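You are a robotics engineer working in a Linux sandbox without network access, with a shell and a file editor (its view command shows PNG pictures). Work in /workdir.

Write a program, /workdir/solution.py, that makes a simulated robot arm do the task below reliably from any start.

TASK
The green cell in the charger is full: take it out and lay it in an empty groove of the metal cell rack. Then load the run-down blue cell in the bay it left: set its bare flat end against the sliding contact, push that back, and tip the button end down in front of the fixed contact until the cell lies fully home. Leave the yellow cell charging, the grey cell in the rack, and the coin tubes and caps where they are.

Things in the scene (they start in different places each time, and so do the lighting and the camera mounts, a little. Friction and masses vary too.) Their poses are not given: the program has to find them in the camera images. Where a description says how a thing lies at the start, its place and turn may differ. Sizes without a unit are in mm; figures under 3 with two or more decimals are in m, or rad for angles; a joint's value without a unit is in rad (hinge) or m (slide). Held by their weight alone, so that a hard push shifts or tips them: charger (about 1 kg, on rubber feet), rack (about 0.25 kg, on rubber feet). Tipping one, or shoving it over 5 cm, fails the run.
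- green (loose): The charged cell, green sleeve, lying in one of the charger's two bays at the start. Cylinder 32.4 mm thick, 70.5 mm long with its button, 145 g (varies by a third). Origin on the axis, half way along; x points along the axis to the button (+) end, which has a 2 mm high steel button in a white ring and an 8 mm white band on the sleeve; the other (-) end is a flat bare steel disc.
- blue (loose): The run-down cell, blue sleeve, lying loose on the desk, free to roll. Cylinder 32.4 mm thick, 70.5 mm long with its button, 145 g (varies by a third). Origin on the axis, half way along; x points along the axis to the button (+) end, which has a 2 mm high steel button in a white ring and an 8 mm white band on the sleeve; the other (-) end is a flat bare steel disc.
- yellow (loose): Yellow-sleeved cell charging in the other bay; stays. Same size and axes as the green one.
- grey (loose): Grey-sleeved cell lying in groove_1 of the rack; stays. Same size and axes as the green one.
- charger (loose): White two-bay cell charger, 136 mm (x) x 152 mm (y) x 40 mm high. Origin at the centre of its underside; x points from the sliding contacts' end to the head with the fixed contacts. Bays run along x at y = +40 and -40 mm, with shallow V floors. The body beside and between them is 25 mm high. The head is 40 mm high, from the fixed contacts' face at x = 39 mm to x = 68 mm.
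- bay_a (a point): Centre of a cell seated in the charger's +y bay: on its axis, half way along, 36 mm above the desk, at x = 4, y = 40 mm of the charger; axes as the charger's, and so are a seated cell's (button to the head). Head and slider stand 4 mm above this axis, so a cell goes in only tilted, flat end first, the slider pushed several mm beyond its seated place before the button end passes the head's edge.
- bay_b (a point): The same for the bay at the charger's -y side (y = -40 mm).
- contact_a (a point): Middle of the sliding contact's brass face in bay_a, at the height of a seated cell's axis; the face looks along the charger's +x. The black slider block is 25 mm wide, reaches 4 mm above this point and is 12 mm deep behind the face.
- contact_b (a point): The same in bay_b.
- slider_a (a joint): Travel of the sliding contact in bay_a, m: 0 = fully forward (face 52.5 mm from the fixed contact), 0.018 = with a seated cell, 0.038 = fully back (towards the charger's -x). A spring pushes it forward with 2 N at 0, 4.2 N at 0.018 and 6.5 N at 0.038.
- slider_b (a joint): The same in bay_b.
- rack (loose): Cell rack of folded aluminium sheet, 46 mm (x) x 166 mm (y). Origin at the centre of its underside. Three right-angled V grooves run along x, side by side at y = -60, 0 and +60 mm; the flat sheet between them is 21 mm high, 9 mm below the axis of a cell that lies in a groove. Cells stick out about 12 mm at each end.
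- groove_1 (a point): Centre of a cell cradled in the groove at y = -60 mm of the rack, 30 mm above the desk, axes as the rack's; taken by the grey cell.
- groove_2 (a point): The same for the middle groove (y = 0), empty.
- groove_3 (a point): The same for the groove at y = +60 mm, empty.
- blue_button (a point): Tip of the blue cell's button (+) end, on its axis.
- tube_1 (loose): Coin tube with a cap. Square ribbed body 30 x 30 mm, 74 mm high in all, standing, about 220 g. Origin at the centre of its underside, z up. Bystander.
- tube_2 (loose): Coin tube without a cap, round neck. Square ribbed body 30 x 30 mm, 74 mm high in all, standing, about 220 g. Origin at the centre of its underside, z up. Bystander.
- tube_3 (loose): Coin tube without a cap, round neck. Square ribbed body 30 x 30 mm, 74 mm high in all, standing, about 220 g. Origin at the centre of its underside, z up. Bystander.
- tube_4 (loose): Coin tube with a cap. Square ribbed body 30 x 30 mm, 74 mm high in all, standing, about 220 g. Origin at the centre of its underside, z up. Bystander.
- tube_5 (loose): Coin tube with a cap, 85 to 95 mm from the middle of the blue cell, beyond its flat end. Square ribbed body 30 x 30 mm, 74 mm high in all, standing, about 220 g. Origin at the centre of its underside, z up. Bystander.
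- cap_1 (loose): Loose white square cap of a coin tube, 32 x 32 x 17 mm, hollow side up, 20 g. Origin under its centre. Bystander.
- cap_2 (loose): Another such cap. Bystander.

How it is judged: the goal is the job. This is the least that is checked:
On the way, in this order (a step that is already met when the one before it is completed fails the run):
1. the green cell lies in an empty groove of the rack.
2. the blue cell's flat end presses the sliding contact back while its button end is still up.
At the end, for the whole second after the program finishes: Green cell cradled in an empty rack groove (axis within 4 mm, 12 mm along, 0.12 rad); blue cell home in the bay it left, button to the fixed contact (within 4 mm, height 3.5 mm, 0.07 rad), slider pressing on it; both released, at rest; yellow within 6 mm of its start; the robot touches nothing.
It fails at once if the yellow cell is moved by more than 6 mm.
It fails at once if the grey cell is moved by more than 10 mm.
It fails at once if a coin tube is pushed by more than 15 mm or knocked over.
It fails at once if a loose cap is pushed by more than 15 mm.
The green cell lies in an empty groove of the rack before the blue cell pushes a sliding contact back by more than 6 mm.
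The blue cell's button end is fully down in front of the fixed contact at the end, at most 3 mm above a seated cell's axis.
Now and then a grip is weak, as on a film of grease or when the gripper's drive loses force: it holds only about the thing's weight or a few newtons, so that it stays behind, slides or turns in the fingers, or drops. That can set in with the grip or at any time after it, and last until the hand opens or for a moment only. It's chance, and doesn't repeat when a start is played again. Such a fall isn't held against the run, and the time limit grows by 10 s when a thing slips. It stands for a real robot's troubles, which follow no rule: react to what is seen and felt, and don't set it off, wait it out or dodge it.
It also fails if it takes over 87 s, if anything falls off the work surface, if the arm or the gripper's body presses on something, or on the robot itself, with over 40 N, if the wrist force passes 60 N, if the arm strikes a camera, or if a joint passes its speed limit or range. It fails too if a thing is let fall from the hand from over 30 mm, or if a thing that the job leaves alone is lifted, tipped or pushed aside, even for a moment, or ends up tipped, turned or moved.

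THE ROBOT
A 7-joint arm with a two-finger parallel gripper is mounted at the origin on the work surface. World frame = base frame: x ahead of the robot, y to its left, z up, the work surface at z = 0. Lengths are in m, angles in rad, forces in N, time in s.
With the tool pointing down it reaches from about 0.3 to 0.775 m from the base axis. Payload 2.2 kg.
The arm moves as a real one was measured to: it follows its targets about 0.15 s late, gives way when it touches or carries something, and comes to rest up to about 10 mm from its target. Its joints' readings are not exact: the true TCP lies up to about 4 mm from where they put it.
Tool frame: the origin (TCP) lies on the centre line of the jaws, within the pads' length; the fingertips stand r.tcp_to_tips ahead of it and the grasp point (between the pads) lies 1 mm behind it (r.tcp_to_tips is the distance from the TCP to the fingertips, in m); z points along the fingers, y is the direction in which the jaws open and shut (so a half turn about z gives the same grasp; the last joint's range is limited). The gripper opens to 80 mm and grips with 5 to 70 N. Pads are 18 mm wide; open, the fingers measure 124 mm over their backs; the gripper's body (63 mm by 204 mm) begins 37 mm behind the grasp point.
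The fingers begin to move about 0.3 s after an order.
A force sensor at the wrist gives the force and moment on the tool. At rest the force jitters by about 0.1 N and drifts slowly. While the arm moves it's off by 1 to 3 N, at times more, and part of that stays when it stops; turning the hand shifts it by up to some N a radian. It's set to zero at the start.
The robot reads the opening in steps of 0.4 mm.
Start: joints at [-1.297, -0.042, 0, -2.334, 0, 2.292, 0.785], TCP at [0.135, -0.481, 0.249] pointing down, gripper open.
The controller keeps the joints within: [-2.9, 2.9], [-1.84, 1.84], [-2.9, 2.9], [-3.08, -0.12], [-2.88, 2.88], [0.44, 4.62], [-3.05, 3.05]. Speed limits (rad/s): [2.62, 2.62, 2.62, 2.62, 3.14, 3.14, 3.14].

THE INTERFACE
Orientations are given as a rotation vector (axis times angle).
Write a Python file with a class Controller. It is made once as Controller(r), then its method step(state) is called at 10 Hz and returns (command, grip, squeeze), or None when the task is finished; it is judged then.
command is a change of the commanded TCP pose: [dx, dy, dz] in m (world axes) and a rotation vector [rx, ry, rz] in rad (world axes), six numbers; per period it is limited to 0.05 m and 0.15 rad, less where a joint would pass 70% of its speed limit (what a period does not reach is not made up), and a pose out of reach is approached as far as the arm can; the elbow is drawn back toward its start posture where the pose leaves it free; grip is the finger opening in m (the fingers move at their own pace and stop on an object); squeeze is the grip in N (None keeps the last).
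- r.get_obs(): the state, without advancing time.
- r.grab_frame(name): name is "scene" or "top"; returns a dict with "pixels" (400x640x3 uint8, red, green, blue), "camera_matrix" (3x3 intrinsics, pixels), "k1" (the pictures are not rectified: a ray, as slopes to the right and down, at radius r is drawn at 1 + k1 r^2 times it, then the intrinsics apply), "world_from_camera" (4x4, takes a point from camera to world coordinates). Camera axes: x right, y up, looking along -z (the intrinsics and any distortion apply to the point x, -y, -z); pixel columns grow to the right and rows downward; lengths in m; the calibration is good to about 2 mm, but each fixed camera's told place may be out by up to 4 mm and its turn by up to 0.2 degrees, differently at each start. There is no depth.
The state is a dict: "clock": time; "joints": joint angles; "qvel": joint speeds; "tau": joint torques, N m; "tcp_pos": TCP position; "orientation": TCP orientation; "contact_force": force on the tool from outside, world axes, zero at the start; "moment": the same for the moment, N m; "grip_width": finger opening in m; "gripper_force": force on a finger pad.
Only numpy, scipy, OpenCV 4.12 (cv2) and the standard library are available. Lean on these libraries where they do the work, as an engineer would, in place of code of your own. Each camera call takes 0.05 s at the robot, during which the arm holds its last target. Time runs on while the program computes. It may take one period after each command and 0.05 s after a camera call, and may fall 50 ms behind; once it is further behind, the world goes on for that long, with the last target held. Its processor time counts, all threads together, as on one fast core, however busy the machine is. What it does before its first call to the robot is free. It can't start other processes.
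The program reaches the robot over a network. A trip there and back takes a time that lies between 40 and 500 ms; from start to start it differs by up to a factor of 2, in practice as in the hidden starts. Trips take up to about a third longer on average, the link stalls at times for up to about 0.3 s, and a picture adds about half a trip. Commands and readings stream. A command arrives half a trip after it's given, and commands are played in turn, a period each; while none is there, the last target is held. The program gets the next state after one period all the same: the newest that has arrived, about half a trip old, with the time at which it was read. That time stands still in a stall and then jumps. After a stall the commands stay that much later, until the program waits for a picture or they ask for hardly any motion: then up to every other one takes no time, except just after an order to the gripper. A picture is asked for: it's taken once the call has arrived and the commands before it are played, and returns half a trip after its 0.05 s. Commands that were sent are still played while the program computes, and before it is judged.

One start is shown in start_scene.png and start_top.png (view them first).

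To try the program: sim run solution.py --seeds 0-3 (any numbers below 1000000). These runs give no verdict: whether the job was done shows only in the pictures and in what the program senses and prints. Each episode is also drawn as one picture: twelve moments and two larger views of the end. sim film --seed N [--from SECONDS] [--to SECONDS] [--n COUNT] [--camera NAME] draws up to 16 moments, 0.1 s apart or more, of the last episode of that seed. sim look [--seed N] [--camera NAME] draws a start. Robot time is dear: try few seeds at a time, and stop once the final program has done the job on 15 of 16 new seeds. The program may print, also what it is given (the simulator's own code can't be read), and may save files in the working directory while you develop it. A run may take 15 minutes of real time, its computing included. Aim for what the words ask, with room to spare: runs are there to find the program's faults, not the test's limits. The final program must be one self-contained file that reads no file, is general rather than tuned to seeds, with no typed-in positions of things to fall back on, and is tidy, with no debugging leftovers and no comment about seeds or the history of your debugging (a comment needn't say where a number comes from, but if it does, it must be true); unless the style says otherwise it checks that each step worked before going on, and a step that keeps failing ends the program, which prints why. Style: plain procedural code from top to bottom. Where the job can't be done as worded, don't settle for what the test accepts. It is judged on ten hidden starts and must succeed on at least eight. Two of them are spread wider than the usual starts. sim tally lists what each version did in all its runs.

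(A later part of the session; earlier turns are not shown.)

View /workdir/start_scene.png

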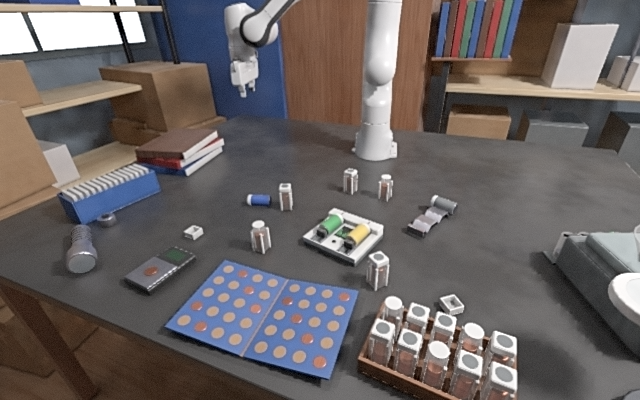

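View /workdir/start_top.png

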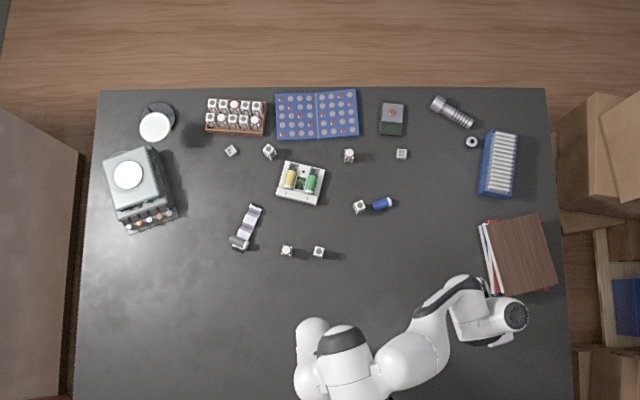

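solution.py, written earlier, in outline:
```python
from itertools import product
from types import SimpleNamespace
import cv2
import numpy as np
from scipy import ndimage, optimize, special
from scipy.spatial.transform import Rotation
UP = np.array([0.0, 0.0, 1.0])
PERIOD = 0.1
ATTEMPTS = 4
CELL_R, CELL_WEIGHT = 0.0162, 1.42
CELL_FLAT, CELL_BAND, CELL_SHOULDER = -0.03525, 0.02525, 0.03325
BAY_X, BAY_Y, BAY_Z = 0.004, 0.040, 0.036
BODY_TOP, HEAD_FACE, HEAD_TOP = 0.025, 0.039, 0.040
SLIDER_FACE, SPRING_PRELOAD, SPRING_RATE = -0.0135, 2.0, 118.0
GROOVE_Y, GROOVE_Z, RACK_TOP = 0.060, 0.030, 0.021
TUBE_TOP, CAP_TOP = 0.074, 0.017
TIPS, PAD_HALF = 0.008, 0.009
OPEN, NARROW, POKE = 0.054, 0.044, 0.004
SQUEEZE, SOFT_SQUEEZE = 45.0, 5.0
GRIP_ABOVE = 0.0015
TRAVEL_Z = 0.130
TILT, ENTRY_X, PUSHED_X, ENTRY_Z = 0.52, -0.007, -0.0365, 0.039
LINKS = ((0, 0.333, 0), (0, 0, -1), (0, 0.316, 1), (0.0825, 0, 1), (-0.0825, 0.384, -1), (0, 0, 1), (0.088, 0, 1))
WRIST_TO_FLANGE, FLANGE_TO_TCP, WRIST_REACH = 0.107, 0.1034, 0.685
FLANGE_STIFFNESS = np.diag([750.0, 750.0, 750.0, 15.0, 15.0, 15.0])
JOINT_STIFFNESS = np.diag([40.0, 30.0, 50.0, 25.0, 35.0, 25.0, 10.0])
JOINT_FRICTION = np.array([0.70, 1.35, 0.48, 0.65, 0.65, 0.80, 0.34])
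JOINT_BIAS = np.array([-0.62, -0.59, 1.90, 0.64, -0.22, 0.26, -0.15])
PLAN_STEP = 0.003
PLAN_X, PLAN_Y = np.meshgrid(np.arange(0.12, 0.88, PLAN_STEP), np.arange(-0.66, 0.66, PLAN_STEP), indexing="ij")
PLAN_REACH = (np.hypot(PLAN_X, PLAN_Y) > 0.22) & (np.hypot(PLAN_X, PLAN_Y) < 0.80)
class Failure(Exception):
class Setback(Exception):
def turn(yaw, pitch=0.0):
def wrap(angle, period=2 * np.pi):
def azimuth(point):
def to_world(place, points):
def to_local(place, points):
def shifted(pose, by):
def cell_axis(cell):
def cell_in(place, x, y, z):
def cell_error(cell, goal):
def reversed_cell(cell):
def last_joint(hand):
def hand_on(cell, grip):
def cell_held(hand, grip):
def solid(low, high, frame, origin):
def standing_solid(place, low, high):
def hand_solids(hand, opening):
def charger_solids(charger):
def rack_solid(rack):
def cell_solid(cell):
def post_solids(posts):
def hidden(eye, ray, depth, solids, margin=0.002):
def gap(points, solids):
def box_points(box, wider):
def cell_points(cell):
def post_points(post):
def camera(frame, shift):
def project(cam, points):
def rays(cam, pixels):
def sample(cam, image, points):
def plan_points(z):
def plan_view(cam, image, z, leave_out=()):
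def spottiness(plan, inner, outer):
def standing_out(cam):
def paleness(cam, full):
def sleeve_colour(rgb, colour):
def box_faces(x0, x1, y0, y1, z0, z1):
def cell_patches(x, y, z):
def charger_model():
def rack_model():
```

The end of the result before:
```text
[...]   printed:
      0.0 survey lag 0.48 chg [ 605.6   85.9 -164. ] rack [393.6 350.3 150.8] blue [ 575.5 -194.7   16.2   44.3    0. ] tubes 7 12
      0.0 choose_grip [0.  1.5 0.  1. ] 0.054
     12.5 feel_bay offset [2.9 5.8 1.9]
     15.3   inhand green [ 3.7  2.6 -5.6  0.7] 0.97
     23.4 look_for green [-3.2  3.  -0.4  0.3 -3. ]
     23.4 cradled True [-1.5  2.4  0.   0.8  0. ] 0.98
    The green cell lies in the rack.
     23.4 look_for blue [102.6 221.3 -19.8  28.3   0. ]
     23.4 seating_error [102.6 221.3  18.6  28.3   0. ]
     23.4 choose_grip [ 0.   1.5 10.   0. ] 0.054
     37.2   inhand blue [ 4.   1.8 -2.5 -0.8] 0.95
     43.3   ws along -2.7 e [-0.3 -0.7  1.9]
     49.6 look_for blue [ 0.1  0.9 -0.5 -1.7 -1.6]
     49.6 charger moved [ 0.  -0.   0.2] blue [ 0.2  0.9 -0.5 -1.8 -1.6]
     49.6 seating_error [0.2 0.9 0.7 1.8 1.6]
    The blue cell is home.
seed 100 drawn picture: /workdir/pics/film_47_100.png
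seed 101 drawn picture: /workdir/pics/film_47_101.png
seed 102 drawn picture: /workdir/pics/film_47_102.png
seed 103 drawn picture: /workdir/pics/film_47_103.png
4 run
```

```bash
cd /workdir && cat dev/show.py; python3 dev/show.py 101 11 19 1; python3 dev/show.py 101 43 53 2
```

View /workdir/pics/film_47_101.png

```text
import sys,pickle; sys.path.insert(0,'/workdir')
from solution import *
np.set_printoptions(precision=1,suppress=True,linewidth=190,floatmode='fixed',sign=' ')
LOG,PICS,d=pickle.load(open(f'/workdir/data/L{sys.argv[1]}.pkl','rb')); a,b=map(float,sys.argv[2:4]); k=int(sys.argv[4]) if len(sys.argv)>4 else 2
R=turn(d.charger[2])
for i,l in enumerate(LOG):
    if a<=l['clock']<=b and i%k==0:
        print('%.1f'%l['clock'],l['tag'][-26:].ljust(26),(to_local(d.charger,l['hand'][:3])-[0,d.bay_y,0])*1e3,'e',-l['err'][:3]@R*1e3,-l['err'][3:]@R*57.3,'F',l['contact_force']@R,'%.1f %.1f'%(l['grip_width']*1e3,l['gripper_force']))
11.1 feel_bay/touch             [ 37.0   0.4  40.0] e [-6.7  0.7 -0.9] [ 0.2  0.1 -0.5] F [ 0.8  1.5 -0.1] 54.1 0.0
11.2 feel_bay/touch             [ 37.9   0.4  40.0] e [-6.6  0.7 -0.9] [ 0.2  0.1 -0.5] F [ 0.8  1.4  0.2] 54.1 0.0
11.3 feel_bay/touch             [ 38.7   0.4  40.0] e [-6.7  0.7 -0.9] [ 0.2  0.1 -0.5] F [ 1.3  1.5  0.4] 54.1 0.0
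11.4 feel_bay/touch             [ 39.6   0.4  40.0] e [-6.6  0.7 -0.9] [ 0.2  0.1 -0.5] F [ 1.1  1.3  0.5] 54.1 0.0
11.5 feel_bay/touch             [ 40.5   0.4  40.0] e [-6.6  0.7 -0.9] [ 0.2  0.1 -0.5] F [ 0.9  1.3  0.3] 54.1 0.0
11.6 feel_bay/move              [ 39.6   0.4  39.9] e [-8.0  0.7 -0.7] [ 0.2 -0.6 -0.4] F [-0.2  1.4 -0.5] 54.1 0.6
11.7 feel_bay/move              [ 37.9   0.4  39.7] e [-6.3  0.7 -0.5] [ 0.2 -2.1 -0.4] F [-0.5  1.5 -0.7] 54.1 0.9
11.8 feel_bay/move              [ 35.4   0.4  39.4] e [-3.6  0.7 -0.2] [ 0.2 -4.4 -0.3] F [-1.3  1.4 -0.5] 54.1 1.1
11.9 feel_bay/move              [ 31.9   0.3  39.0] e [-0.1  0.7  0.2] [ 0.2 -7.5 -0.3] F [-1.8  1.4 -0.8] 54.1 1.4
12.0 feel_bay/move              [ 27.7   0.3  38.5] e [ 4.2  0.8  0.7] [  0.2 -11.4  -0.2] F [-2.5  1.3 -0.9] 54.1 1.7
12.1 feel_bay/move              [ 24.2   0.3  38.1] e [ 7.7  0.8  1.1] [  0.2 -14.5  -0.2] F [-3.3  1.6 -1.0] 54.1 2.0
12.2 feel_bay/move              [ 21.7   0.3  37.8] e [ 10.3   0.8   1.4] [  0.2 -16.6  -0.2] F [-3.6  1.6 -0.2] 54.1 2.1
12.3 feel_bay/move              [ 20.0   0.2  37.6] e [ 12.0   0.8   1.7] [  0.3 -17.2  -0.1] F [-2.1  1.8  0.4] 54.1 1.4
12.4 feel_bay/move              [ 19.1   0.2  37.5] e [ 12.8   0.7   1.9] [  0.2 -16.8  -0.1] F [-1.2  1.5  0.7] 54.1 0.5
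12.5 y/settle/come_to_rest/wait [ 19.1   0.2  37.5] e [ 12.2   0.4   1.0] [  0.2 -14.5   0.0] F [ 0.6  1.6  0.7] 54.1 0.0
12.6 y/settle/come_to_rest/wait [ 19.1   0.2  37.5] e [10.1  0.0 -0.3] [  0.0 -11.4   0.1] F [ 0.9  1.8 -0.1] 54.1 0.0
12.7 y/settle/come_to_rest/wait [ 19.1   0.2  37.5] e [ 8.0  0.0 -0.5] [-0.0 -8.3  0.2] F [ 0.7  1.1 -0.7] 54.1 0.0
12.8 y/settle/come_to_rest/wait [ 19.1   0.2  37.5] e [ 6.2  0.3  0.3] [-0.1 -5.0  0.3] F [ 0.9  0.7 -0.6] 54.1 0.0
12.9 y/settle/come_to_rest/wait [ 19.1   0.2  37.5] e [ 5.2  0.4  1.4] [-0.1 -2.9  0.4] F [ 1.4  1.5  0.6] 54.1 0.0
13.0 el_bay/settle/come_to_rest [ 19.1   0.2  37.5] e [ 4.5  0.4  2.5] [-0.1 -1.5  0.5] F [ 1.3  1.5 -0.5] 54.1 0.0
13.1 el_bay/settle/come_to_rest [ 19.1   0.2  37.5] e [ 4.1  0.3  3.3] [-0.1 -0.6  0.6] F [ 1.6  1.4 -0.5] 54.1 0.0
13.2 y/settle/come_to_rest/wait [ 19.1   0.2  37.5] e [ 3.8  0.2  3.6] [-0.1 -0.4  0.6] F [ 0.6  1.5 -0.3] 54.1 0.0
13.3 y/settle/come_to_rest/wait [ 19.1   0.2  37.5] e [ 3.6  0.2  3.7] [-0.1 -0.3  0.6] F [ 0.7  1.2 -0.3] 54.1 0.0
13.4 y/settle/come_to_rest/wait [ 19.1   0.2  37.5] e [ 3.6  0.2  3.8] [-0.1 -0.3  0.6] F [ 0.8  1.3 -0.4] 54.1 0.0
13.5 y/settle/come_to_rest/wait [ 19.1   0.2  37.5] e [ 3.6  0.2  3.7] [-0.1 -0.3  0.6] F [ 0.6  1.4 -0.6] 54.1 0.0
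13.6 y/settle/come_to_rest/wait [ 19.1   0.2  37.5] e [ 3.6  0.2  3.8] [-0.1 -0.3  0.6] F [ 0.8  1.5 -0.4] 54.1 0.0
13.7 el_bay/settle/come_to_rest [ 19.1   0.2  37.5] e [ 3.6  0.2  3.8] [-0.1 -0.3  0.6] F [ 0.5  1.2 -0.4] 54.1 0.0
13.8 y/settle/come_to_rest/wait [ 19.1   0.2  37.5] e [ 3.1  0.2  4.0] [-0.1 -0.2  0.5] F [ 0.9  1.4 -0.6] 54.1 0.0
13.9 y/settle/come_to_rest/wait [ 19.1   0.2  37.5] e [ 1.4  0.0  3.4] [-0.2  0.1  0.4] F [ 0.8  1.7 -0.0] 54.1 0.0
14.0 y/settle/come_to_rest/wait [ 19.1   0.2  37.5] e [ 0.4 -0.2  2.1] [-0.3  0.2  0.3] F [ 0.8  1.2 -0.3] 54.1 0.0
14.1 y/settle/come_to_rest/wait [ 19.1   0.2  37.5] e [-0.0 -0.2  1.4] [-0.3  0.2  0.3] F [ 0.9  1.5 -0.6] 54.1 0.0
14.2 y/settle/come_to_rest/wait [ 19.1   0.2  37.5] e [-0.6 -0.4  0.9] [-0.4  0.2  0.1] F [ 1.1  1.5  0.1] 54.1 0.0
14.3 el_bay/settle/come_to_rest [ 19.1   0.2  37.5] e [-1.9 -1.0 -1.0] [-0.4  0.3 -0.1] F [ 1.0  1.0 -0.1] 54.1 0.0
14.4 el_bay/settle/come_to_rest [ 19.1   0.2  37.5] e [-2.5 -1.3 -2.2] [-0.4  0.3 -0.2] F [ 2.6  1.7  2.2] 54.1 1.5
14.5 feel_bay                   [ 19.1   0.2  37.5] e [-2.7 -1.2 -2.1] [-0.4  0.3 -0.3] F [ 2.8  1.4  1.7] 54.1 1.0
14.6 feel_bay                   [ 19.1   0.2  37.5] e [-2.7 -1.2 -2.1] [-0.4  0.3 -0.3] F [ 2.9  1.3  1.6] 54.1 1.0
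14.7 feel_bay                   [ 19.1   0.2  37.5] e [-2.7 -1.1 -2.1] [-0.4  0.4 -0.4] F [ 3.0  1.4  1.7] 54.1 1.0
14.8 feel_bay                   [ 19.1   0.2  37.5] e [-2.7 -1.1 -2.2] [-0.4  0.3 -0.4] F [ 2.7  1.7  1.9] 54.1 1.0
14.9 feel_bay                   [ 19.1   0.2  37.5] e [-2.7 -0.9 -2.1] [-0.4  0.4 -0.3] F [ 2.2  0.6  1.5] 54.1 0.9
15.0 feel_bay                   [ 19.1   0.2  37.5] e [-2.7 -0.9 -2.1] [-0.2  0.4 -0.3] F [ 2.0  0.6  1.2] 54.1 0.7
15.1 feel_bay                   [ 19.1   0.2  37.5] e [-2.7 -0.5 -2.1] [-0.1  0.4 -0.3] F [ 1.2  1.1  0.9] 52.5 0.6
15.2 feel_bay                   [ 19.1   0.2  37.5] e [-2.8  0.3 -2.1] [-0.1  0.4 -0.3] F [ 0.8  1.5  0.5] 50.3 0.5
15.3 feel_bay                   [ 19.1   0.2  37.5] e [-2.8  0.7 -2.0] [-0.0  0.4 -0.3] F [ 0.9  1.9  0.6] 48.4 0.5
15.4 feel_bay                   [ 19.1   0.2  37.5] e [-2.8  0.8 -2.0] [-0.0  0.4 -0.3] F [ 0.9  1.9  0.8] 46.5 0.5
15.5 feel_bay                   [ 19.1   0.2  37.5] e [-2.8  0.7 -2.0] [-0.0  0.4 -0.3] F [ 0.8  1.8  0.8] 44.6 0.5
15.6 feel_bay                   [ 19.1   0.2  37.5] e [-2.8  0.6 -2.0] [-0.0  0.4 -0.3] F [ 0.6  1.6  0.6] 42.7 0.5
15.7 feel_bay                   [ 19.1   0.2  37.5] e [-2.8  0.6 -2.0] [-0.0  0.4 -0.3] F [ 0.8  1.5  0.7] 40.4 0.5
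15.8 feel_bay                   [ 19.1   0.2  37.5] e [-2.8  0.6 -2.0] [-0.0  0.4 -0.3] F [ 0.8  1.4  0.5] 38.6 0.3
15.9 feel_bay                   [ 19.1   0.2  37.5] e [-2.9  1.4 -2.0] [ 0.0  0.4 -0.4] F [ 0.9  1.5  0.2] 36.7 0.3
16.0 feel_bay/wait              [ 19.1   0.2  37.5] e [-2.8 -7.5 -2.0] [ 0.1  0.4 -0.4] F [ 1.4  2.7  0.4] 34.4 0.9
16.1 feel_bay/wait              [ 19.1   0.2  37.5] e [-2.9 -6.7 -2.0] [ 0.1  0.4 -0.5] F [ 1.8  2.5  0.6] 32.5 0.8
16.2 close_hand/wait            [ 19.1   0.2  37.5] e [-2.9 -6.6 -2.0] [ 0.1  0.4 -0.5] F [ 2.0  3.5  1.0] 32.1 5.1
16.3 close_hand/wait            [ 19.1   0.2  37.5] e [-2.9 -6.6 -2.0] [ 0.1  0.4 -0.5] F [ 2.1  3.1  0.9] 32.1 5.1
16.4 close_hand/wait            [ 19.1   0.2  37.5] e [-2.8 -5.8 -2.0] [ 0.2  0.4 -0.4] F [ 1.5 -3.4  0.8] 32.1 5.3
16.5 rise/move                  [ 19.1   0.2  39.0] e [-2.9 -5.5 -3.4] [ 0.1  0.4 -0.1] F [ 2.6 -3.1  1.8] 31.8 45.1
16.6 rise/move                  [ 19.1   0.2  42.1] e [-2.9 -5.4 -6.5] [ 0.1  0.4 -0.0] F [ 2.5 -3.2  1.5] 31.8 45.0
16.7 rise/move                  [ 19.1   0.2  46.8] e [ -2.9  -5.4 -11.1] [ 0.0  0.4  0.0] F [ 2.6 -2.8  1.5] 31.8 45.0
16.8 rise/move                  [ 19.1   0.2  52.9] e [ -2.9  -5.4 -17.3] [ 0.0  0.4  0.0] F [ 2.6 -2.8  1.9] 31.8 45.0
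16.9 rise/move                  [ 19.1   0.2  60.6] e [ -2.9  -5.2 -24.7] [ 0.0  0.4  0.0] F [ 2.5 -2.1 -0.9] 31.8 45.0
17.0 rise/move                  [ 19.1   0.2  68.3] e [ -3.0  -4.4 -31.9] [ 0.1  0.4  0.0] F [ 3.1 -1.1 -1.2] 31.8 45.0
17.1 rise/move                  [ 19.1   0.2  76.0] e [ -3.1  -2.3 -37.8] [ 0.1  0.4 -0.0] F [ 2.9  0.5 -2.7] 31.8 45.0
17.2 rise/move                  [ 19.1   0.2  83.7] e [ -3.1  -0.6 -42.1] [ 0.2  0.3 -0.1] F [ 3.3  1.6 -3.0] 31.8 45.0
17.3 rise/move                  [ 19.1   0.2  91.5] e [ -3.0   0.1 -43.4] [ 0.2  0.2 -0.1] F [ 4.4  1.3 -2.7] 31.8 45.0
17.4 rise/move                  [ 19.1   0.2  99.2] e [ -3.1   0.1 -45.0] [ 0.2  0.2 -0.1] F [ 3.6  1.9 -3.5] 31.8 45.0
17.5 rise/move                  [  19.1    0.2  106.9] e [ -6.0   0.0 -39.6] [ 0.2  0.7 -0.1] F [ 0.2 -0.2 -1.8] 31.8 45.0
17.6 rise/move                  [  19.1    0.2  114.6] e [ -7.6  -0.0 -38.4] [ 0.2  0.9 -0.1] F [-0.3  1.0 -2.4] 31.8 45.0
17.7 rise/move                  [  19.1    0.2  120.8] e [ -7.6   0.0 -36.3] [ 0.2  0.9 -0.2] F [-0.4  1.1 -2.0] 31.8 45.0
17.8 rise/move                  [  19.1    0.2  125.4] e [ -7.3   0.1 -33.9] [ 0.2  0.8 -0.2] F [ 0.5  1.1 -1.5] 31.8 45.0
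17.9 rise/move                  [  19.1    0.2  128.5] e [ -7.3   0.2 -29.6] [ 0.2  0.8 -0.2] F [ 0.3  1.3 -2.6] 31.8 45.0
18.0 rise/move                  [  19.1    0.2  130.0] e [ -7.4   0.2 -24.1] [ 0.2  0.9 -0.2] F [ 0.9  1.5 -3.0] 31.8 45.0
18.1 _in_hand/come_to_rest/wait [  19.1    0.2  130.0] e [ -7.3   0.3 -15.9] [ 0.2  0.8 -0.2] F [ 0.2  1.7 -2.4] 31.8 45.0
18.2 _in_hand/come_to_rest/wait [  19.1    0.2  130.0] e [ -6.8   0.3 -10.2] [ 0.2  0.8 -0.2] F [ 0.9  0.6 -1.7] 31.8 45.0
18.3 _in_hand/come_to_rest/wait [  19.1    0.2  130.0] e [-6.1  0.4 -5.6] [ 0.2  0.7 -0.2] F [ 1.2  1.3 -1.9] 31.8 45.0
18.4 _in_hand/come_to_rest/wait [  19.1    0.2  130.0] e [-5.5  0.5 -3.4] [ 0.2  0.7 -0.2] F [ 0.7  1.7 -1.4] 31.8 45.0
18.5 _in_hand/come_to_rest/wait [  19.1    0.2  130.0] e [-4.9  0.5 -2.7] [ 0.2  0.6 -0.2] F [ 0.9  1.3 -1.8] 31.8 45.0
18.6 /look_in_hand/come_to_rest [  19.1    0.2  130.0] e [-4.4  0.5 -3.1] [ 0.2  0.6 -0.2] F [ 0.7  1.7 -2.0] 31.8 45.0
18.7 travel/move                [  22.3    5.9  130.0] e [-7.4 -5.2 -3.3] [ 0.2  0.5 -1.0] F [ 0.8  1.5 -2.2] 31.8 45.0
43.0 carry_blue/insert/move     [   8.7    0.2  113.3] e [-3.6 -0.7  5.7] [-1.8  3.8  0.6] F [-1.5  1.0 -1.2] 31.8 45.0
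43.2 carry_blue/insert/move     [  13.5    0.2  103.3] e [-7.4  0.1 14.7] [-1.8 10.8  0.4] F [-1.8  0.9 -1.7] 31.8 45.0
43.4 carry_blue/insert/move     [ 19.2   0.2  91.0] e [-9.1  0.6 22.8] [-1.6 16.4  0.2] F [-1.3  1.8 -1.9] 31.8 45.0
43.6 carry_blue/insert/move     [ 22.9   0.3  83.2] e [-7.3  1.1 22.6] [-1.1 15.6  0.1] F [-1.1  1.6 -1.5] 31.8 45.0
43.8 carry_blue/insert/move     [ 24.4   0.3  79.8] e [-2.9  1.5 13.8] [-0.6  9.4  0.1] F [-1.3  0.6 -1.8] 31.8 45.0
44.0 t/settle/come_to_rest/wait [ 24.4   0.3  79.8] e [-0.6  0.9  4.1] [-0.5  3.4  0.1] F [-1.2  0.9 -2.7] 31.8 45.0
44.2 t/settle/come_to_rest/wait [ 24.4   0.3  79.8] e [-0.3 -0.3 -0.9] [-0.5  0.2  0.1] F [-2.0  0.8 -3.0] 31.8 45.0
44.4 insert/settle/come_to_rest [ 24.4   0.3  79.8] e [-1.1 -0.8 -1.1] [-0.6 -0.5  0.1] F [-1.2  0.7 -1.8] 31.8 45.0
44.6 carry_blue/insert/move     [ 24.4   0.3  76.2] e [-1.2 -0.8  2.7] [-0.8 -0.6  0.0] F [-1.4  1.4 -1.7] 31.8 45.0
44.8 carry_blue/insert/move     [ 24.4   0.3  68.8] e [-1.1 -0.8  9.6] [-0.7 -0.6  0.0] F [-1.3  1.4 -1.9] 31.8 45.0
45.0 carry_blue/insert/move     [ 24.4   0.3  61.5] e [-0.7 -1.6 15.4] [ 0.1 -0.7  0.4] F [-1.6  0.5 -2.2] 31.8 45.0
45.2 carry_blue/insert/move     [ 24.4   0.3  57.8] e [-0.2 -1.4 12.1] [ 0.6 -0.7  0.6] F [-1.7  1.0 -1.4] 31.8 45.0
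45.4 e/insert/come_to_rest/wait [ 24.4   0.3  57.8] e [ 0.3 -0.1  3.4] [ 0.8 -0.7  0.5] F [-0.3  0.6 -2.1] 31.8 45.0
45.6 e/insert/come_to_rest/wait [ 24.4   0.3  57.8] e [ 0.1 -0.4 -0.9] [ 0.8 -0.6  0.5] F [-0.7  1.1 -2.2] 31.8 45.0
45.8 y_blue/insert/come_to_rest [ 24.4   0.3  57.8] e [-0.6 -0.5 -0.8] [ 0.9 -0.6  0.3] F [-1.3  1.2 -1.8] 31.8 45.0
46.0 carry_blue/insert/touch    [ 21.7   0.3  57.8] e [ 2.0 -0.5 -0.8] [ 0.9 -0.6  0.1] F [-0.9  1.1 -1.8] 31.8 45.0
46.2 carry_blue/insert/touch    [ 19.0   0.2  57.8] e [ 4.7 -0.7 -0.8] [ 0.9 -0.6 -0.0] F [-1.3  1.1 -2.2] 31.8 45.0
46.4 carry_blue/insert/touch    [ 16.3   0.2  57.8] e [ 3.7 -3.6  2.0] [-0.4 -0.2  0.2] F [-1.5  0.5 -1.8] 31.8 45.0
46.6 carry_blue/insert/touch    [ 13.5   0.2  57.8] e [ 3.3 -3.7  1.3] [-0.6  0.0  0.2] F [-0.9  0.7 -1.7] 31.8 45.0
46.8 carry_blue/insert/touch    [ 10.8   0.2  57.8] e [ 2.7 -3.3  0.4] [-0.7  0.3  0.3] F [-1.1  1.0 -2.2] 31.8 45.0
47.0 carry_blue/insert/touch    [  8.1   0.2  57.8] e [ 2.5 -2.9  0.5] [-0.8  0.4  0.3] F [-1.3  1.1 -2.1] 31.8 45.0
47.2 carry_blue/insert/touch    [  5.4   0.1  57.8] e [ 2.6 -2.6  0.6] [-0.7  0.4  0.3] F [-1.2  1.2 -2.5] 31.8 45.0
47.4 carry_blue/insert/touch    [  2.6   0.1  57.8] e [ 2.5 -2.6  0.5] [-0.7  0.4  0.3] F [-0.9  1.1 -1.8] 31.8 45.0
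47.6 rt/work_spring/work_spring [-0.4  0.1 56.8] e [ 4.7 -2.6  1.6] [-0.6  0.0  0.4] F [ 1.4  0.8 -1.5] 31.8 45.0
47.8 rt/work_spring/work_spring [-6.4  0.0 54.9] e [ 9.0 -2.6  3.7] [-0.5 -0.1  0.4] F [ 1.5  0.8 -1.8] 31.8 45.0
48.0 rt/work_spring/work_spring [-12.4  -0.0  52.9] e [10.1 -2.5  5.3] [-0.5  0.3  0.4] F [ 2.0  0.7 -0.1] 31.8 45.0
48.2 rt/work_spring/work_spring [-15.4  -0.0  51.9] e [ 7.2 -2.1  4.8] [-0.3  0.4  0.5] F [ 3.4  1.6  0.5] 31.8 45.0
48.4 e/insert/come_to_rest/wait [-15.4  -0.0  51.9] e [ 1.3 -1.8  2.8] [-0.2  0.4  0.5] F [ 3.1  0.9  1.9] 31.8 45.0
48.6 e/insert/come_to_rest/wait [-15.4  -0.0  51.9] e [-2.7 -1.7  1.2] [-0.1  0.4  0.6] F [ 4.1  1.0  1.6] 31.8 45.0
48.8 y_blue/insert/come_to_rest [-15.4  -0.0  51.9] e [-3.6 -1.7  0.9] [-0.1  0.3  0.6] F [ 4.0  1.1  1.6] 31.8 45.0
49.0 rt/work_spring/work_spring [-14.7  -0.0  50.9] e [-4.3 -1.7  1.9] [-0.1 -2.5  0.6] F [ 4.1  1.1  1.6] 31.8 45.0
49.2 rt/work_spring/work_spring [-13.4  -0.0  48.7] e [-5.6 -1.7  4.0] [-0.0 -7.9  0.6] F [ 3.9  1.4  1.6] 31.8 45.0
49.4 rt/work_spring/work_spring [-12.2  -0.0  46.5] e [-6.6 -2.3  2.6] [ -0.2 -11.5   0.5] F [ 4.7  0.5  5.0] 31.8 45.0
49.6 rt/work_spring/work_spring [-11.3   0.0  44.2] e [-7.6 -3.4  3.0] [ -0.4 -12.3   0.5] F [ 4.7  0.5  3.3] 31.8 45.0
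49.8 rt/work_spring/work_spring [-10.6   0.0  41.9] e [-6.9 -3.9  3.2] [ -0.6 -12.3   0.7] F [ 4.3  0.0  3.1] 31.8 45.0
50.0 rt/work_spring/work_spring [-10.2   0.0  39.9] e [-5.8 -4.2  2.9] [ -0.8 -11.2   0.9] F [ 3.1  0.4  3.2] 31.8 45.0
50.2 e/insert/come_to_rest/wait [-10.1   0.0  39.5] e [-4.4 -4.7  1.1] [-1.1 -6.6  1.0] F [ 4.3  0.6  1.5] 31.8 45.0
50.4 e/insert/come_to_rest/wait [-10.1   0.0  39.5] e [-3.5 -4.9  1.7] [-1.3 -1.6  1.0] F [ 3.7 -0.6  5.0] 31.8 45.0
50.6 e/insert/come_to_rest/wait [-10.1   0.0  39.5] e [-2.8 -5.0  3.2] [-1.4  0.2  1.1] F [ 2.6 -1.4  3.6] 31.8 45.0
50.8 rt/work_spring/work_spring [-9.6  0.0 39.3] e [-3.2 -5.0  3.5] [-1.4  0.2  1.1] F [ 2.2 -1.5  3.1] 31.8 45.0
51.0 rt/work_spring/work_spring [-7.8  0.0 38.7] e [-5.0 -5.0  4.2] [-1.4  0.2  1.1] F [ 2.2 -1.1  2.8] 31.8 45.0
51.2 carry_blue/insert/touch    [-7.3  0.0 37.3] e [-5.4 -5.0  5.5] [-1.4  0.3  1.1] F [ 1.7 -1.6  3.3] 31.8 45.0
51.4 carry_blue/insert/touch    [-7.3  0.0 35.0] e [-4.4 -5.0  7.8] [-1.4  0.3  1.1] F [ 1.7 -2.0  3.8] 31.8 45.0
51.6 carry_blue/insert/touch    [-7.3  0.0 32.7] e [-3.9 -5.0 10.1] [-1.4  0.4  1.1] F [ 1.9 -1.6  4.5] 31.8 45.0
51.8 carry_blue/insert/touch    [-7.3  0.0 31.5] e [-3.8 -5.1 11.2] [-1.4  0.4  1.1] F [ 2.2 -1.5  6.0] 31.8 45.0
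52.0 blue/insert/open_hand/wait [-7.3  0.0 42.6] e [-3.9 -5.1 -0.2] [-1.4  0.4  1.1] F [ 2.5 -2.3  8.0] 31.8 45.0
52.2 blue/insert/open_hand/wait [-7.3  0.0 42.6] e [-3.9 -5.2 -0.5] [-1.4  0.5  1.1] F [ 2.7 -1.8  8.0] 31.8 45.0
52.4 blue/insert/open_hand/wait [-7.3  0.0 42.6] e [-2.3 -5.1  1.1] [-1.4  0.2  1.1] F [ 2.5 -0.7  0.5] 31.8 45.0
52.6 blue/insert/open_hand/wait [-7.3  0.0 42.6] e [-1.0 -4.7  0.5] [-1.3  0.0  1.1] F [-0.9  1.1  0.1] 37.8 0.0
52.8 tand_back/travel/rise/move [-7.3  0.0 53.1] e [  0.0  -4.1 -10.9] [-1.3 -0.1  1.0] F [-1.2  0.7  0.2] 43.8 0.0
```

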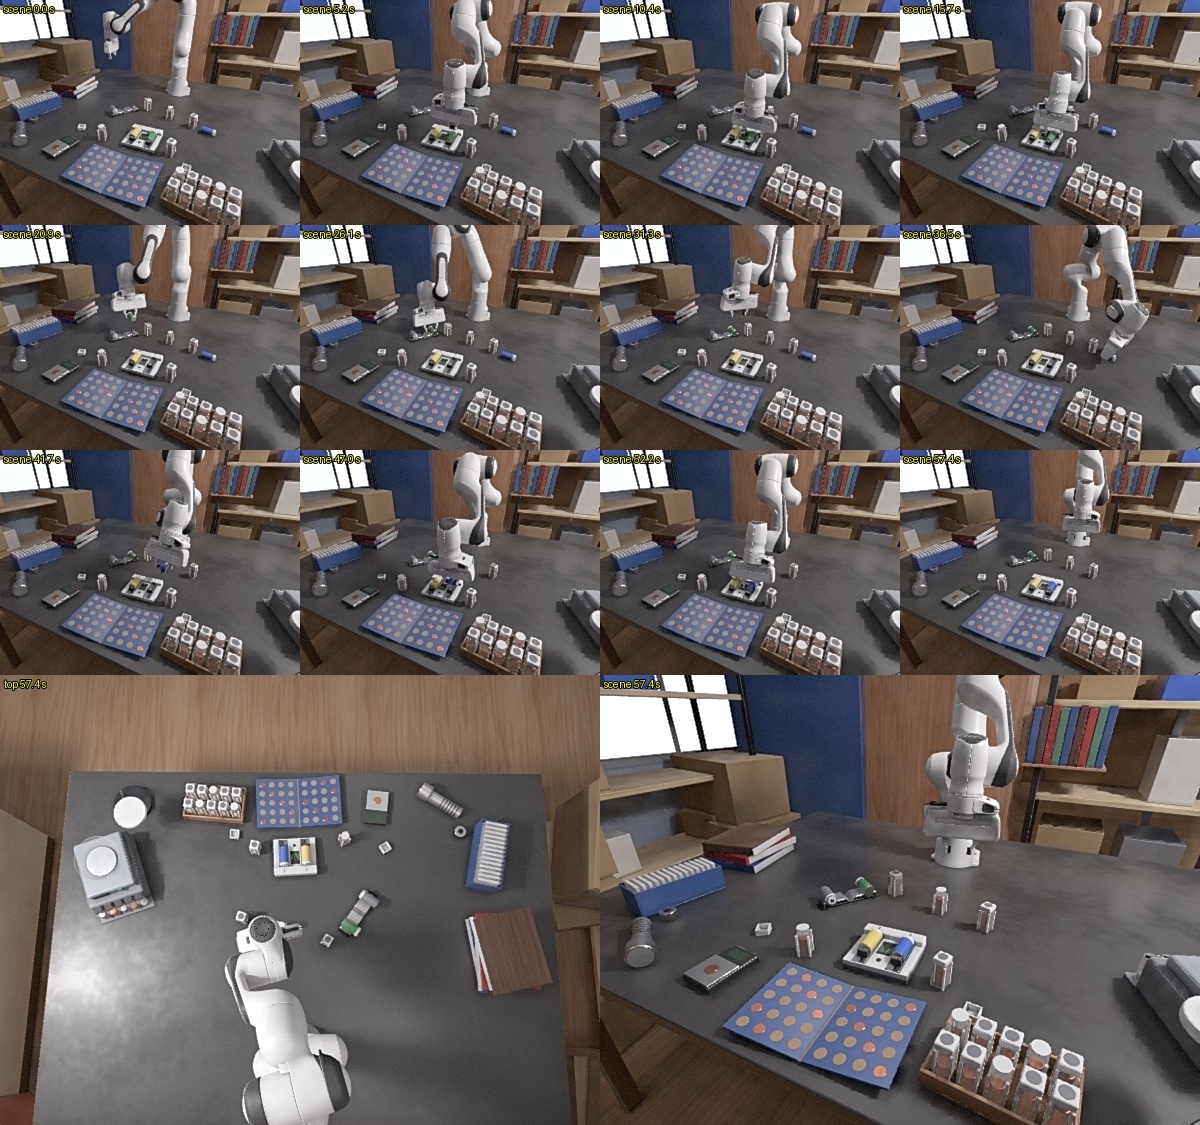

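```bash
cd /workdir && cat > dev/lat.py <<'E'
import sys,pickle; sys.path.insert(0,'/workdir')
from solution import *
np.set_printoptions(precision=1,suppress=True,linewidth=220,floatmode='fixed',sign=' ')
for s in sys.argv[1].split(','):
    LOG,PICS,d=pickle.load(open(f'/workdir/data/L{s}.pkl','rb')); R=turn(d.charger[2])
    i=[k for k,l in enumerate(LOG) if l['tag']=='feel_bay']
    L=LOG[i[0]:i[-1]+9]; f0=L[0]['contact_force']@R
    L=L[-16:]
    print(s,'offset',(L[-1]['tcp_pos']-L[-1]['tcp'])@R*1e3, 'ez %.1f'%(-L[0]['err'][2]*1e3))
    print('  w ',np.array([l['grip_width']*1e3 for l in L]));print('  g ',np.array([l['gripper_force'] for l in L]))
    print('  F ',np.array([(l['contact_force']@R-f0)[1] for l in L]));print('  y ',np.array([(l['tcp_pos']-d.bay[:3])@R[:,1]*1e3 for l in L]))
E
python3 dev/lat.py 0,1,2,3,6,7,10,12,15,100,101,102,103
```

```text
0 offset [-2.6 -1.2  1.8] ez 0.0
  w  [ 52.2  49.9  48.0  45.7  44.2  42.0  40.4  38.2  35.9  34.0  32.1  32.1  31.8  31.8  31.8  31.8]
  g  [  0.0   0.0   0.0   0.0   0.0   0.0   0.0   0.0   2.6   2.9   5.0   5.0  45.0  45.0  45.0  45.0]
  F  [-0.3 -0.0 -0.3 -0.2  0.1 -0.2 -0.0 -0.2 -4.1 -4.8 -2.4 -2.3 -1.6 -1.3 -1.4 -1.3]
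  y  [ 3.0  2.9  2.9  2.9  2.8  2.8  2.7  1.7  1.1  0.2 -0.6 -0.6 -0.7 -0.7 -0.7 -0.6]
1 offset [ 3.1  7.6  2.0] ez 0.6
  w  [ 47.2  45.4  43.5  41.2  39.3  37.4  35.9  33.3  32.1  32.1  31.8  31.8  31.8  31.8  31.8  31.8]
  g  [  1.8   1.3   1.4   1.7   2.0   2.3   3.1   2.2   5.0   5.0  45.0  45.0  45.0  44.9  44.9  45.0]
  F  [ 2.5  3.3  3.0  3.2  3.9  4.5  5.3  4.1  4.7  4.4  4.6  2.1 -0.9 -0.3 -0.4 -0.6]
  y  [-0.4  0.5  1.4  2.2  3.0  3.7  4.3  5.3  5.7  5.7  5.7  5.9  6.1  6.1  6.1  6.2]
2 offset [ 4.7  4.9  1.4] ez -0.3
  w  [ 44.6  42.7  40.8  38.6  36.7  34.8  32.9  32.1  32.1  32.1  31.8  31.8  31.8  31.8  31.8  31.8]
  g  [  0.0   0.0   0.0   0.0   0.0   0.1   0.0   5.0   5.0   5.0  28.1  30.0  30.0  30.0  30.0  30.0]
  F  [ 0.1  0.1 -0.1  0.3  0.1  0.6  1.1  1.5  1.5  1.4  1.4 -1.4 -2.0 -2.1 -1.8 -1.8]
  y  [ 3.4  3.5  3.5  3.5  3.5  3.9  4.8  5.0  5.0  5.0  5.1  5.2  5.2  5.2  5.2  5.2]
3 offset [ 2.2  0.3  1.0] ez -0.1
  w  [ 48.4  46.5  44.6  42.7  40.4  38.6  36.3  34.4  32.5  32.1  32.1  32.1  32.1  31.8  31.8  31.8]
  g  [  0.0   0.0   0.0   0.0   0.0   0.0   0.0   0.5   1.1   5.0   5.0   5.0   5.0  45.0  45.0  45.0]
  F  [-0.3 -0.4  0.0 -0.2 -0.2 -0.8 -0.7 -1.5 -2.7 -2.8 -2.9 -2.7 -3.0 -2.8 -2.8 -2.8]
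  y  [ 3.9  4.0  4.1  4.2  4.2  3.7  2.9  2.0  1.2  1.2  1.2  1.2  1.2  1.2  1.2  1.2]
6 offset [ 0.0 -0.5  1.7] ez 0.4
  w  [ 48.4  46.5  44.6  44.6  40.4  38.6  36.7  34.8  32.5  32.1  32.1  31.8  31.8  31.8  31.8  31.8]
  g  [  0.0   0.0   0.0   0.0   0.0   0.4   0.0   0.1   0.2   5.0   5.0  45.0  45.0  45.0  45.0  45.0]
  F  [-0.0 -0.1 -0.1 -0.1 -0.1 -0.7 -0.1 -1.0 -1.0 -1.7 -1.9 -1.6 -1.3 -1.4 -1.4 -1.4]
  y  [ 3.1  3.1  3.1  3.1  3.1  3.0  2.0  1.3  0.4  0.3  0.3  0.3  0.4  0.4  0.3  0.3]
7 offset [-1.3 -0.2  1.5] ez -0.1
  w  [ 49.5  43.1  40.8  40.1  40.1  38.2  36.3  34.4  32.5  32.1  32.1  32.1  32.1  32.1  32.1  32.1]
  g  [ 0.0  0.0  0.0  0.0  0.0  0.5  0.0  0.1  0.7  5.0  5.0  4.9  4.9  4.9  4.9  4.9]
  F  [ 0.1  0.3  0.4  0.2  0.1 -0.6 -0.1 -0.5 -1.3 -1.6 -1.9 -1.7 -1.6 -1.6 -1.6 -1.6]
  y  [ 3.1  3.1  3.2  3.1  3.1  3.1  2.1  1.3  0.5  0.5  0.5  0.5  0.5  0.5  0.5  0.5]
10 offset [ 0.5  3.0  2.2] ez 0.2
  w  [ 46.5  44.2  42.3  40.4  40.4  36.3  34.4  32.5  32.1  32.1  32.1  31.8  31.8  31.8  31.8  31.8]
  g  [  0.0   0.0   0.0   0.0   0.0   0.0   0.0   1.8   5.0   5.0   5.0  45.0  45.0  45.0  45.0  45.0]
  F  [ 0.1 -0.1 -0.1 -0.4 -0.4  0.0  0.2  1.3  1.7  1.5  1.5  1.9  0.4  0.6  0.5 -0.1]
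  y  [ 0.0  0.1  0.0  0.0  0.0  0.7  1.6  2.5  2.4  2.4  2.4  2.5  2.6  2.6  2.6  2.5]
12 offset [ 3.8  5.8  1.9] ez 0.6
  w  [ 51.0  48.8  47.2  45.0  43.1  41.2  38.9  37.0  34.8  33.3  32.1  32.1  32.1  31.8  31.8  31.8]
  g  [  0.0   0.0   0.0   0.0   0.0   0.0   0.0   0.7   0.3   0.9   5.0   5.0   5.0  45.0  45.0  45.0]
  F  [-0.2  0.0  0.1 -0.1 -0.2  0.0 -0.3  1.8  1.2  2.6  3.1  2.8  0.8 -1.4 -1.2 -1.2]
  y  [ 2.3  2.2  2.2  2.2  2.2  2.2  2.2  2.9  4.0  4.8  5.2  5.2  5.3  5.5  5.5  5.5]
15 offset [ 0.6  4.7  1.4] ez -0.2
  w  [ 51.4  49.9  47.2  45.4  43.5  41.2  39.3  37.4  35.5  34.0  32.1  32.1  32.1  32.1  31.8  31.8]
  g  [  0.0   0.0   0.0   0.0   0.0   0.0   0.0   0.0   2.1   1.7   5.0   5.0   5.0   5.0  45.0  45.0]
  F  [ 0.1  0.1  0.1  0.1  0.2 -0.2 -0.1  0.3  2.9  1.9  1.6  1.4  1.5  0.2 -1.5 -1.5]
  y  [ 2.8  2.5  2.4  2.4  2.5  2.6  2.6  2.6  2.8  3.7  4.5  4.5  4.5  4.5  4.7  4.7]
100 offset [-2.1 -4.2  2.1] ez 0.1
  w  [ 54.1  54.1  54.1  54.1  52.5  50.7  48.8  46.9  44.6  43.1  40.8  38.9  36.7  34.8  34.0  34.0]
  g  [ 0.0  0.0  0.0  0.0  0.0  0.0  0.0  0.0  1.4  0.6  0.6  0.7  0.0  0.3  0.3  0.3]
  F  [-0.0  0.3 -0.4  0.7  0.6  0.3  0.4  0.1 -2.4 -1.2 -1.0 -1.7  0.4  0.1 -0.2 -0.4]
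  y  [ 0.6  0.6  0.8  2.0  2.7  2.7  2.5  2.4  2.4  1.5  0.7 -0.1 -1.3 -2.1 -2.4 -2.5]
101 offset [ 2.6  9.7  2.2] ez -2.1
  w  [ 50.3  48.4  46.5  44.6  42.7  40.4  38.6  36.7  34.4  32.5  32.1  32.1  32.1  31.8  31.8  31.8]
  g  [  0.5   0.5   0.5   0.5   0.5   0.5   0.3   0.3   0.9   0.8   5.1   5.1   5.3  45.1  45.0  45.0]
  F  [ 0.2  0.5  0.5  0.5  0.3  0.2  0.0  0.2  1.4  1.1  2.1  1.8 -4.8 -4.5 -4.6 -4.2]
  y  [ 0.6  1.0  1.1  1.0  0.9  0.9  0.8  1.6  2.4  3.2  3.3  3.4  4.2  4.5  4.6  4.6]
102 offset [ 1.9  3.8  1.2] ez -0.3
  w  [ 46.9  44.6  42.7  40.8  38.6  36.7  34.8  32.5  32.1  32.1  32.1  32.1  32.1  32.1  31.8  31.8]
  g  [  0.0   0.0   0.0   0.0   0.0   0.0   0.0   0.2   5.0   5.0   5.0   5.0   5.0   5.0  45.0  45.0]
  F  [ 0.1  0.4  0.0  0.4 -0.0  0.2  0.1  0.7  0.3  0.6  0.5  0.5  0.4 -1.4 -3.3 -3.8]
  y  [ 3.0  3.1  3.1  3.1  3.1  3.1  3.1  3.4  3.6  3.6  3.6  3.6  3.6  3.7  3.8  3.8]
103 offset [ 2.9  5.8  1.9] ez 0.3
  w  [ 54.1  54.1  54.1  54.1  52.9  51.0  48.8  46.9  45.0  42.7  40.8  38.9  36.7  36.3  35.9  34.0]
  g  [ 0.0  0.0  0.0  0.0  0.0  0.0  0.0  0.0  1.5  0.1  0.2  0.0  0.0  0.0  0.0  0.0]
  F  [ 0.1  0.2  0.2  0.1  0.4  0.5  0.4  0.6  2.7  0.8  1.5  0.6  0.5  0.7  0.4  0.3]
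  y  [ 1.2  1.2  0.8 -0.2 -0.8 -1.0 -1.0 -1.0 -1.0  0.1  0.9  2.1  3.9  4.8  4.8  4.8]
```

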